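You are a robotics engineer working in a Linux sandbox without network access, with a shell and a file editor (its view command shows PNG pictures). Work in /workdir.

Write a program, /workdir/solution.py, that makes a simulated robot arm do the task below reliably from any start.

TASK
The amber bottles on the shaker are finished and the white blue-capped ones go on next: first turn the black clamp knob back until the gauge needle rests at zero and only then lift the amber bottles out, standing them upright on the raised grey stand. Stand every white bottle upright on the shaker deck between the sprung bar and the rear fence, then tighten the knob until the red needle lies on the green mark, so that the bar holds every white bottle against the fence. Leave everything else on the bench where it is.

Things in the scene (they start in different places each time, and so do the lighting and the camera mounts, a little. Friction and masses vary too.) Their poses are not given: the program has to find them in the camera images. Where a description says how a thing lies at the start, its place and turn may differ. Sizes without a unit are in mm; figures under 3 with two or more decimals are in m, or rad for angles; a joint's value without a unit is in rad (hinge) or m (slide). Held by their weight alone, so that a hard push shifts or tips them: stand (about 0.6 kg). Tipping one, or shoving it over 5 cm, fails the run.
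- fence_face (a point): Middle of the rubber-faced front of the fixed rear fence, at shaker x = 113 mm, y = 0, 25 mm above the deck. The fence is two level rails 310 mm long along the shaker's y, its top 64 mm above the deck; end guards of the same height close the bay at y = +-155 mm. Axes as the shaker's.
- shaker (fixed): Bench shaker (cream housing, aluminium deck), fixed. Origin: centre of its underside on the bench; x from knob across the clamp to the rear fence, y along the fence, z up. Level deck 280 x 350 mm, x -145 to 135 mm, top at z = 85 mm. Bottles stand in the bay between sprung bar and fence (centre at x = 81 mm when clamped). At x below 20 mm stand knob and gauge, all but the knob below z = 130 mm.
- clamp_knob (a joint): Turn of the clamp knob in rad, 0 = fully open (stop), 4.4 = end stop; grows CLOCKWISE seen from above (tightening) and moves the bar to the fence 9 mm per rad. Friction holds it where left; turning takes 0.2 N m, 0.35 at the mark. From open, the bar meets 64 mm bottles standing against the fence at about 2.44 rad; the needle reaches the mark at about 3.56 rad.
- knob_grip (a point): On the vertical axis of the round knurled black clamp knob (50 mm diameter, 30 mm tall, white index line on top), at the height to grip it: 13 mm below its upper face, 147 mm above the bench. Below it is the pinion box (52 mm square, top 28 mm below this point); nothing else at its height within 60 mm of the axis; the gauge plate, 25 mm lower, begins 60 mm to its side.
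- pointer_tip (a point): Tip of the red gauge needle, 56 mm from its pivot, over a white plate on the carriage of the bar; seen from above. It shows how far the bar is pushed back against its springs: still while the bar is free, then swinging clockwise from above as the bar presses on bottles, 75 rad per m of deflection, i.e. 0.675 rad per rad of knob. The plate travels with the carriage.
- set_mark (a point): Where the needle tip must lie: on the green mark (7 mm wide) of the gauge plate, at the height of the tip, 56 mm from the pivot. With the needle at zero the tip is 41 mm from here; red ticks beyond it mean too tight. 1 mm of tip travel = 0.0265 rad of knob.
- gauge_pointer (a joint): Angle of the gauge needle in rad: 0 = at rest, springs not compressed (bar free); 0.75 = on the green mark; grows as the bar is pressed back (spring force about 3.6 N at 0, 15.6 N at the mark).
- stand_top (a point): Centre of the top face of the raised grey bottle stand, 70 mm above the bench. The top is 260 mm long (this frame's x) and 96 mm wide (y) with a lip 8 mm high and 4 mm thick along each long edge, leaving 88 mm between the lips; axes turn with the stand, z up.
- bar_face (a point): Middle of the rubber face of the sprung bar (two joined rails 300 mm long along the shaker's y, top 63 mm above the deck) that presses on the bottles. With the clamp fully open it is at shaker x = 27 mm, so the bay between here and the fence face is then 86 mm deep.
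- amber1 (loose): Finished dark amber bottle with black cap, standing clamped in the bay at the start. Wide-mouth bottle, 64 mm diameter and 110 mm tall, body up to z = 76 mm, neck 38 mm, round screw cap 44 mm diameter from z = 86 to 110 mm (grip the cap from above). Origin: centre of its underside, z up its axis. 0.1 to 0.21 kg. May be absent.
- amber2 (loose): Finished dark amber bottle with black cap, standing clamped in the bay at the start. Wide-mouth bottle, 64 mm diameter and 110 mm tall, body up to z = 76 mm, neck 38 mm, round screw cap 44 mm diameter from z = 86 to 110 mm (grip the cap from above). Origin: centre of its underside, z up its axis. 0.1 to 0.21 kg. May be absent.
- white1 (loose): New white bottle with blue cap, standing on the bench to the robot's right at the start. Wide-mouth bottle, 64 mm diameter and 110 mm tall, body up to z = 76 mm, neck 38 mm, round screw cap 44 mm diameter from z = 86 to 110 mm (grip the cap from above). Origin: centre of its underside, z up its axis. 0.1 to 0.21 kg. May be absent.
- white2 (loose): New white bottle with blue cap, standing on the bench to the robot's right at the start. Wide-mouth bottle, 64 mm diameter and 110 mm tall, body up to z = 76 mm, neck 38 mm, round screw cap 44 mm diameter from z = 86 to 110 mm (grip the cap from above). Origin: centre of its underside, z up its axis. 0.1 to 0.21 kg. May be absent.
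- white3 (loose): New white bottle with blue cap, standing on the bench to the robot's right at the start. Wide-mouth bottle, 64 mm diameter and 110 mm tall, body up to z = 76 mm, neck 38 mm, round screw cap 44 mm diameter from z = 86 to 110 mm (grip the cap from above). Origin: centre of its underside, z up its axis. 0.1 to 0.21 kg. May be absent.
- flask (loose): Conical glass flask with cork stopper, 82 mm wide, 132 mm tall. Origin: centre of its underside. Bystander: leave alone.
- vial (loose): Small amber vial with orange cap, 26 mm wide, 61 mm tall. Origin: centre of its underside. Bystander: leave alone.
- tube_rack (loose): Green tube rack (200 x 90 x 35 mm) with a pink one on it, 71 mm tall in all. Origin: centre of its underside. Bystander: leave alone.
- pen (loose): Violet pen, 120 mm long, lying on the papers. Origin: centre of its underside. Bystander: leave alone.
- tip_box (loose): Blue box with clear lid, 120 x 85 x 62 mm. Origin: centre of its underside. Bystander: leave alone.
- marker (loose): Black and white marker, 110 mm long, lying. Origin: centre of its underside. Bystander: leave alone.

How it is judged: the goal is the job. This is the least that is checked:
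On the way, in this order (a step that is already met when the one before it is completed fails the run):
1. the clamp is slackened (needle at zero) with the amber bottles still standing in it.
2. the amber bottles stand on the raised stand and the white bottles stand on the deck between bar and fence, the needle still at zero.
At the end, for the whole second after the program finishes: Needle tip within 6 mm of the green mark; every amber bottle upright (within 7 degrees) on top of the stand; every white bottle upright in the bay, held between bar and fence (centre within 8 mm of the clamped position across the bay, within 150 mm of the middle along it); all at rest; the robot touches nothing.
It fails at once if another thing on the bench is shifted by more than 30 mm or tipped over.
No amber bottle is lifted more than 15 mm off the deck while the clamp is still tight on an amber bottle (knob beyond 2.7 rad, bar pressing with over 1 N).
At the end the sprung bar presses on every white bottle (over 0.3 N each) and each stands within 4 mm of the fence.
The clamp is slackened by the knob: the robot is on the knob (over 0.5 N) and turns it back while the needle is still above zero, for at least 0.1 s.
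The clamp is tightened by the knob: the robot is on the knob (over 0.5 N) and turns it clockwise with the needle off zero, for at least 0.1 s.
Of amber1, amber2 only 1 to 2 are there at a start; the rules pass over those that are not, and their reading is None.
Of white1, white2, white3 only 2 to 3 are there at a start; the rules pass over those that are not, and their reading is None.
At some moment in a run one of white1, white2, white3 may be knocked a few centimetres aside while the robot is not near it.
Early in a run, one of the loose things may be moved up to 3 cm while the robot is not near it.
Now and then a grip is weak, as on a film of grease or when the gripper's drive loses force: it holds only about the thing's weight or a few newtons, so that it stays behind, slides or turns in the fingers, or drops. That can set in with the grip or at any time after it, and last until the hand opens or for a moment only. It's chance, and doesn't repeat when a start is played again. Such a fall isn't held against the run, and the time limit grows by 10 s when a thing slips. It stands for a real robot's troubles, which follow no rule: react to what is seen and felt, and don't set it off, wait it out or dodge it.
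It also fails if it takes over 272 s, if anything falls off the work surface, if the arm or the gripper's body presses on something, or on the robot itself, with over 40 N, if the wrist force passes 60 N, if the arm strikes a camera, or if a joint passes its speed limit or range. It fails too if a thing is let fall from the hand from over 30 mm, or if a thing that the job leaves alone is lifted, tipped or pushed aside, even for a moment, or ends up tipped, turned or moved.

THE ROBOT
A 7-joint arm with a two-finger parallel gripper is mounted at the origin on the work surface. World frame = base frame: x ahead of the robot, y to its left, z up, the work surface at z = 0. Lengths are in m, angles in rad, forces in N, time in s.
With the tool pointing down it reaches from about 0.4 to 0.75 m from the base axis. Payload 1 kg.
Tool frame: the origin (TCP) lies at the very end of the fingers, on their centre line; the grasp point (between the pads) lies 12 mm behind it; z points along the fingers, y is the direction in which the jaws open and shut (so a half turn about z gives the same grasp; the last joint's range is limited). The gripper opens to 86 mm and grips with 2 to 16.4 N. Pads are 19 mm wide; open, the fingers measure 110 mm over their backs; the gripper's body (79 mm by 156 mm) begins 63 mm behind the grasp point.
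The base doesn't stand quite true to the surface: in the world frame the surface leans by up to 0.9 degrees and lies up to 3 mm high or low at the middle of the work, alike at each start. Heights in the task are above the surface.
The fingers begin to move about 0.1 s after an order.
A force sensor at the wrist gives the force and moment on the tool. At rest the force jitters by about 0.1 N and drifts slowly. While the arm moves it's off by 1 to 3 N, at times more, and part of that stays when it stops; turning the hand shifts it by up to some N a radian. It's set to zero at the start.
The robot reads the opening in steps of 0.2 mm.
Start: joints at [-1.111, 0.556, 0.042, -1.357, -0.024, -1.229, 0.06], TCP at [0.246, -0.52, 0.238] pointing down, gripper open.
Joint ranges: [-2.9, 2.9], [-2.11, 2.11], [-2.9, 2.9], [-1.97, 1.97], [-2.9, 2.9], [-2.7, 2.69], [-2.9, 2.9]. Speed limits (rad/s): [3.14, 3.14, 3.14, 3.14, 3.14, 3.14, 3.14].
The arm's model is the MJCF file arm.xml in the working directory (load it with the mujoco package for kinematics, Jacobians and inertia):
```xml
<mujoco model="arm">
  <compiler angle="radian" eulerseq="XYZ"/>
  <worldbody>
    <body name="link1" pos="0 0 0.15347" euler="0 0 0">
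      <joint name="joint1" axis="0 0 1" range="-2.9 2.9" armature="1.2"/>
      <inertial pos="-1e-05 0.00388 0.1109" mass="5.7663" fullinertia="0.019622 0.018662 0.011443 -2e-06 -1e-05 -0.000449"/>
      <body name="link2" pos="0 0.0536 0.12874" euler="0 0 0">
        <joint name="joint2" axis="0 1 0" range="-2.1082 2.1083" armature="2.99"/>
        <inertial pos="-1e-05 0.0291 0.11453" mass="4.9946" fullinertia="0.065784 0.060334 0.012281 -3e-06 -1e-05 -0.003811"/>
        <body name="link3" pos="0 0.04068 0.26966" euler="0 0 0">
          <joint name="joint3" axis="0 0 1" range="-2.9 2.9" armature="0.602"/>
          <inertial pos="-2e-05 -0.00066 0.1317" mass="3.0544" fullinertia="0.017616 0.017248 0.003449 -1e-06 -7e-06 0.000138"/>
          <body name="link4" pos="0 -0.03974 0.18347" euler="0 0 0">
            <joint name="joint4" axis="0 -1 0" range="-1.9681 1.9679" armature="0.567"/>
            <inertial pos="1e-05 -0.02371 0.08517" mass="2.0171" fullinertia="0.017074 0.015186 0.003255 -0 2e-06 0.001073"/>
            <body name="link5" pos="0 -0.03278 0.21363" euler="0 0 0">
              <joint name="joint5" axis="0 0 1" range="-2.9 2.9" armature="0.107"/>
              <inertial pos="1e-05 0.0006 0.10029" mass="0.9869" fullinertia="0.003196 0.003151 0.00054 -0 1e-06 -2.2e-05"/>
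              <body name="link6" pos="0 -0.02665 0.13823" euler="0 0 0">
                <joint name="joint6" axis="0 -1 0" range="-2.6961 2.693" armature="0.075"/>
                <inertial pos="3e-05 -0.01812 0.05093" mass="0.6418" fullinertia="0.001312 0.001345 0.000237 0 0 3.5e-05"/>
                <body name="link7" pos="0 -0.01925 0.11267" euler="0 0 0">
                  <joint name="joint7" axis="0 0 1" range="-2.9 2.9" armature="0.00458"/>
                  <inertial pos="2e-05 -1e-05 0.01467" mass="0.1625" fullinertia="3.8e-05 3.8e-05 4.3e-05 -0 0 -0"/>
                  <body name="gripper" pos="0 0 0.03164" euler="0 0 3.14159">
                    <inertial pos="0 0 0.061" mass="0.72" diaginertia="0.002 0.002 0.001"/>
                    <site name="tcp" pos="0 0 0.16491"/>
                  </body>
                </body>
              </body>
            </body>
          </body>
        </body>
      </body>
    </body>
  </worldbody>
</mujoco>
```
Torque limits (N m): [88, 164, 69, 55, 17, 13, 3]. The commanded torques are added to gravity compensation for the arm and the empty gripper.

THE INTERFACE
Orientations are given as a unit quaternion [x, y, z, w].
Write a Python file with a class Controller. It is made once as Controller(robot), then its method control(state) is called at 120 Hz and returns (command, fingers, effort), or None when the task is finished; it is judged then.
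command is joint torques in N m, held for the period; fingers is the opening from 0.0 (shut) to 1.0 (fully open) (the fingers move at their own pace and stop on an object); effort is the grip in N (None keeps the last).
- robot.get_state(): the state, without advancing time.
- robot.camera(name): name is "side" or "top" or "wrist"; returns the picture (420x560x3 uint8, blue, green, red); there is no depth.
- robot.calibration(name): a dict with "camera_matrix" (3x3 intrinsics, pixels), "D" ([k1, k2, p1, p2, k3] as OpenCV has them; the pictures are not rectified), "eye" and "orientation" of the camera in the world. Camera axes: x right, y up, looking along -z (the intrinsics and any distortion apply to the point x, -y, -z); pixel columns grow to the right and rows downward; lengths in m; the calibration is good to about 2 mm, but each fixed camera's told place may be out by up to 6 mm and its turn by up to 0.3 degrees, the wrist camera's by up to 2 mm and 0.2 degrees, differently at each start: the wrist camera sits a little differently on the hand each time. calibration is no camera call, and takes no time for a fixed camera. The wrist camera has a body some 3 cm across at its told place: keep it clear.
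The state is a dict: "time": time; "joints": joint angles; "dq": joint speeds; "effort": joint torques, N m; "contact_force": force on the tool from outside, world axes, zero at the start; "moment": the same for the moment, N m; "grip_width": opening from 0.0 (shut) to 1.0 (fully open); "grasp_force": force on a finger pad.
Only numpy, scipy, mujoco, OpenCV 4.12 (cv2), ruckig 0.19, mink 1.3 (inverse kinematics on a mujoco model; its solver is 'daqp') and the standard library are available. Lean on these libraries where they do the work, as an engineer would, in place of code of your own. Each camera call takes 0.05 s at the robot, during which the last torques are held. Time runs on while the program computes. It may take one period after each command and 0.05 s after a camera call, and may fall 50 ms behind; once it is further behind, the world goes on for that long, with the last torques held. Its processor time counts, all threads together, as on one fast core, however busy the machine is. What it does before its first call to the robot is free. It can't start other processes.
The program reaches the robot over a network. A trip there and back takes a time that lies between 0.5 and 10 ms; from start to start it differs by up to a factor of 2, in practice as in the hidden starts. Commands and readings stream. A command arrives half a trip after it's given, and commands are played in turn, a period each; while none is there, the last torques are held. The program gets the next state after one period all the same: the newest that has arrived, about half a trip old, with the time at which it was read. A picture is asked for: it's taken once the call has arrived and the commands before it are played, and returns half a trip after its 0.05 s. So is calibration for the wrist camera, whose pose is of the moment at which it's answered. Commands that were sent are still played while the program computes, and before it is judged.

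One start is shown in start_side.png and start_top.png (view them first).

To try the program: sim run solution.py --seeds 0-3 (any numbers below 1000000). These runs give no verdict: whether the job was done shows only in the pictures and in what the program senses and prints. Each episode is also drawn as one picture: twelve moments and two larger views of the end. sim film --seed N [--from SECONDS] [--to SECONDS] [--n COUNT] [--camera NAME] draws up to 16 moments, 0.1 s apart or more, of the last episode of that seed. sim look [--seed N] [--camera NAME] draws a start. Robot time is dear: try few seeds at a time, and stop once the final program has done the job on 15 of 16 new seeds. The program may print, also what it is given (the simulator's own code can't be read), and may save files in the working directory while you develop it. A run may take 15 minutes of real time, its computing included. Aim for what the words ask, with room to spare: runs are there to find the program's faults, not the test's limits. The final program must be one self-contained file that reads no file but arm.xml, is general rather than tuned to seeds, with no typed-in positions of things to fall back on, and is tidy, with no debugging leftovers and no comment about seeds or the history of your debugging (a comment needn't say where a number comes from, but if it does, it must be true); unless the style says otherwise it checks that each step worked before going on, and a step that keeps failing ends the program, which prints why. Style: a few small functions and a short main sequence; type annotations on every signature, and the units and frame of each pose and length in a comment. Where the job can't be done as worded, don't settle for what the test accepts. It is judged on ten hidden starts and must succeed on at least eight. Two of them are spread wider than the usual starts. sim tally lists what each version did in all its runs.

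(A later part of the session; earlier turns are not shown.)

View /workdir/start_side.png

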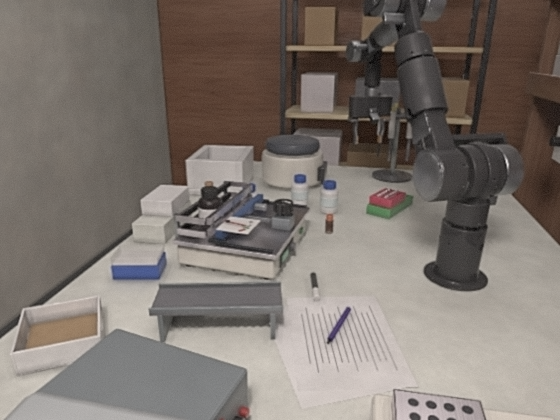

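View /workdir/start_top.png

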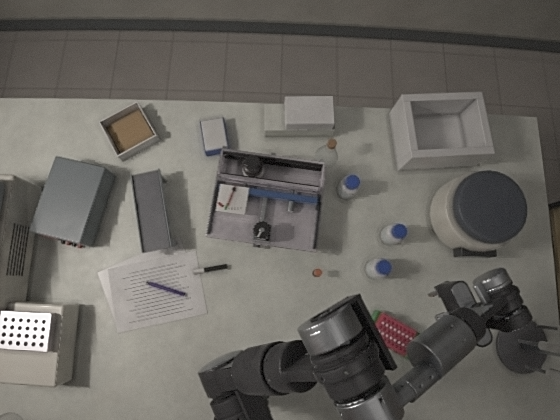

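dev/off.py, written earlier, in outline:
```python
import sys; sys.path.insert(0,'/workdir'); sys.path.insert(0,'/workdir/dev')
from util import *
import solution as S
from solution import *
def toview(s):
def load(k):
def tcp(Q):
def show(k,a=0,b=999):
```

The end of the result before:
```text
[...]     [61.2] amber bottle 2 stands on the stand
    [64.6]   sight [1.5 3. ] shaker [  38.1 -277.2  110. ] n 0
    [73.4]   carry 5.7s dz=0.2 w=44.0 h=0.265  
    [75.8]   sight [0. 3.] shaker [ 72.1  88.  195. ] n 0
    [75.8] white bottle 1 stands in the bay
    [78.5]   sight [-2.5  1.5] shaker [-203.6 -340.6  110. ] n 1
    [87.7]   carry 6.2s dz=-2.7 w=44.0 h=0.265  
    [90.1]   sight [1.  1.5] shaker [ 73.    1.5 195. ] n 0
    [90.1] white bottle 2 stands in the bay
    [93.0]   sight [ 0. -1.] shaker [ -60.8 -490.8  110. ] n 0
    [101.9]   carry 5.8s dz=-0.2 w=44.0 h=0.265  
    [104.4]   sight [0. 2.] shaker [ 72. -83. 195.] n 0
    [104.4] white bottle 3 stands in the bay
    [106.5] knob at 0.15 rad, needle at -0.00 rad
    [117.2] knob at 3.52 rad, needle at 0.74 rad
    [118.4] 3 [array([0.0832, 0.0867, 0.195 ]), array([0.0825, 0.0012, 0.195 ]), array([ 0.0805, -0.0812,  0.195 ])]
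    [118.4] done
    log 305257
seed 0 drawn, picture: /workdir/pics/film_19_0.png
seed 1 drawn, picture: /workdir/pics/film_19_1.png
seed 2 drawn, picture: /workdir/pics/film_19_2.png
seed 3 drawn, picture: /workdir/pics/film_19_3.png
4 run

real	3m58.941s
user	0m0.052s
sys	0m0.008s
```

```bash
cd /workdir; sim film --seed 0 --from 47.8 --to 49.3 --n 12 --camera side; cd dev; python -c "
from off import *
import off
vs,V,F,L=pickle.load(open('logs/292223.pkl','rb'))[0],0,0,pickle.load(open('logs/292223.pkl','rb'))[2]
i=np.abs(L[:,35:42]).max(1).argmax();print(L[i,0],L[i,35:42],L[i,1:8],L[i,22:26])
t=L[i,0];show(292223,t-4,t+3)
"
```

View /workdir/m.png

View /workdir/pics/film_19_0.png

```text
picture: /workdir/pics/part_0_0.png
73.95 [ 0.2069 -0.8077 -2.2604 -2.7697  2.4004  1.6756  0.3494] [-0.7413  1.094   0.354  -0.2227 -0.3646 -1.848  -2.015 ] [ 0.5628 -0.4995  0.2565  1.3519]
```

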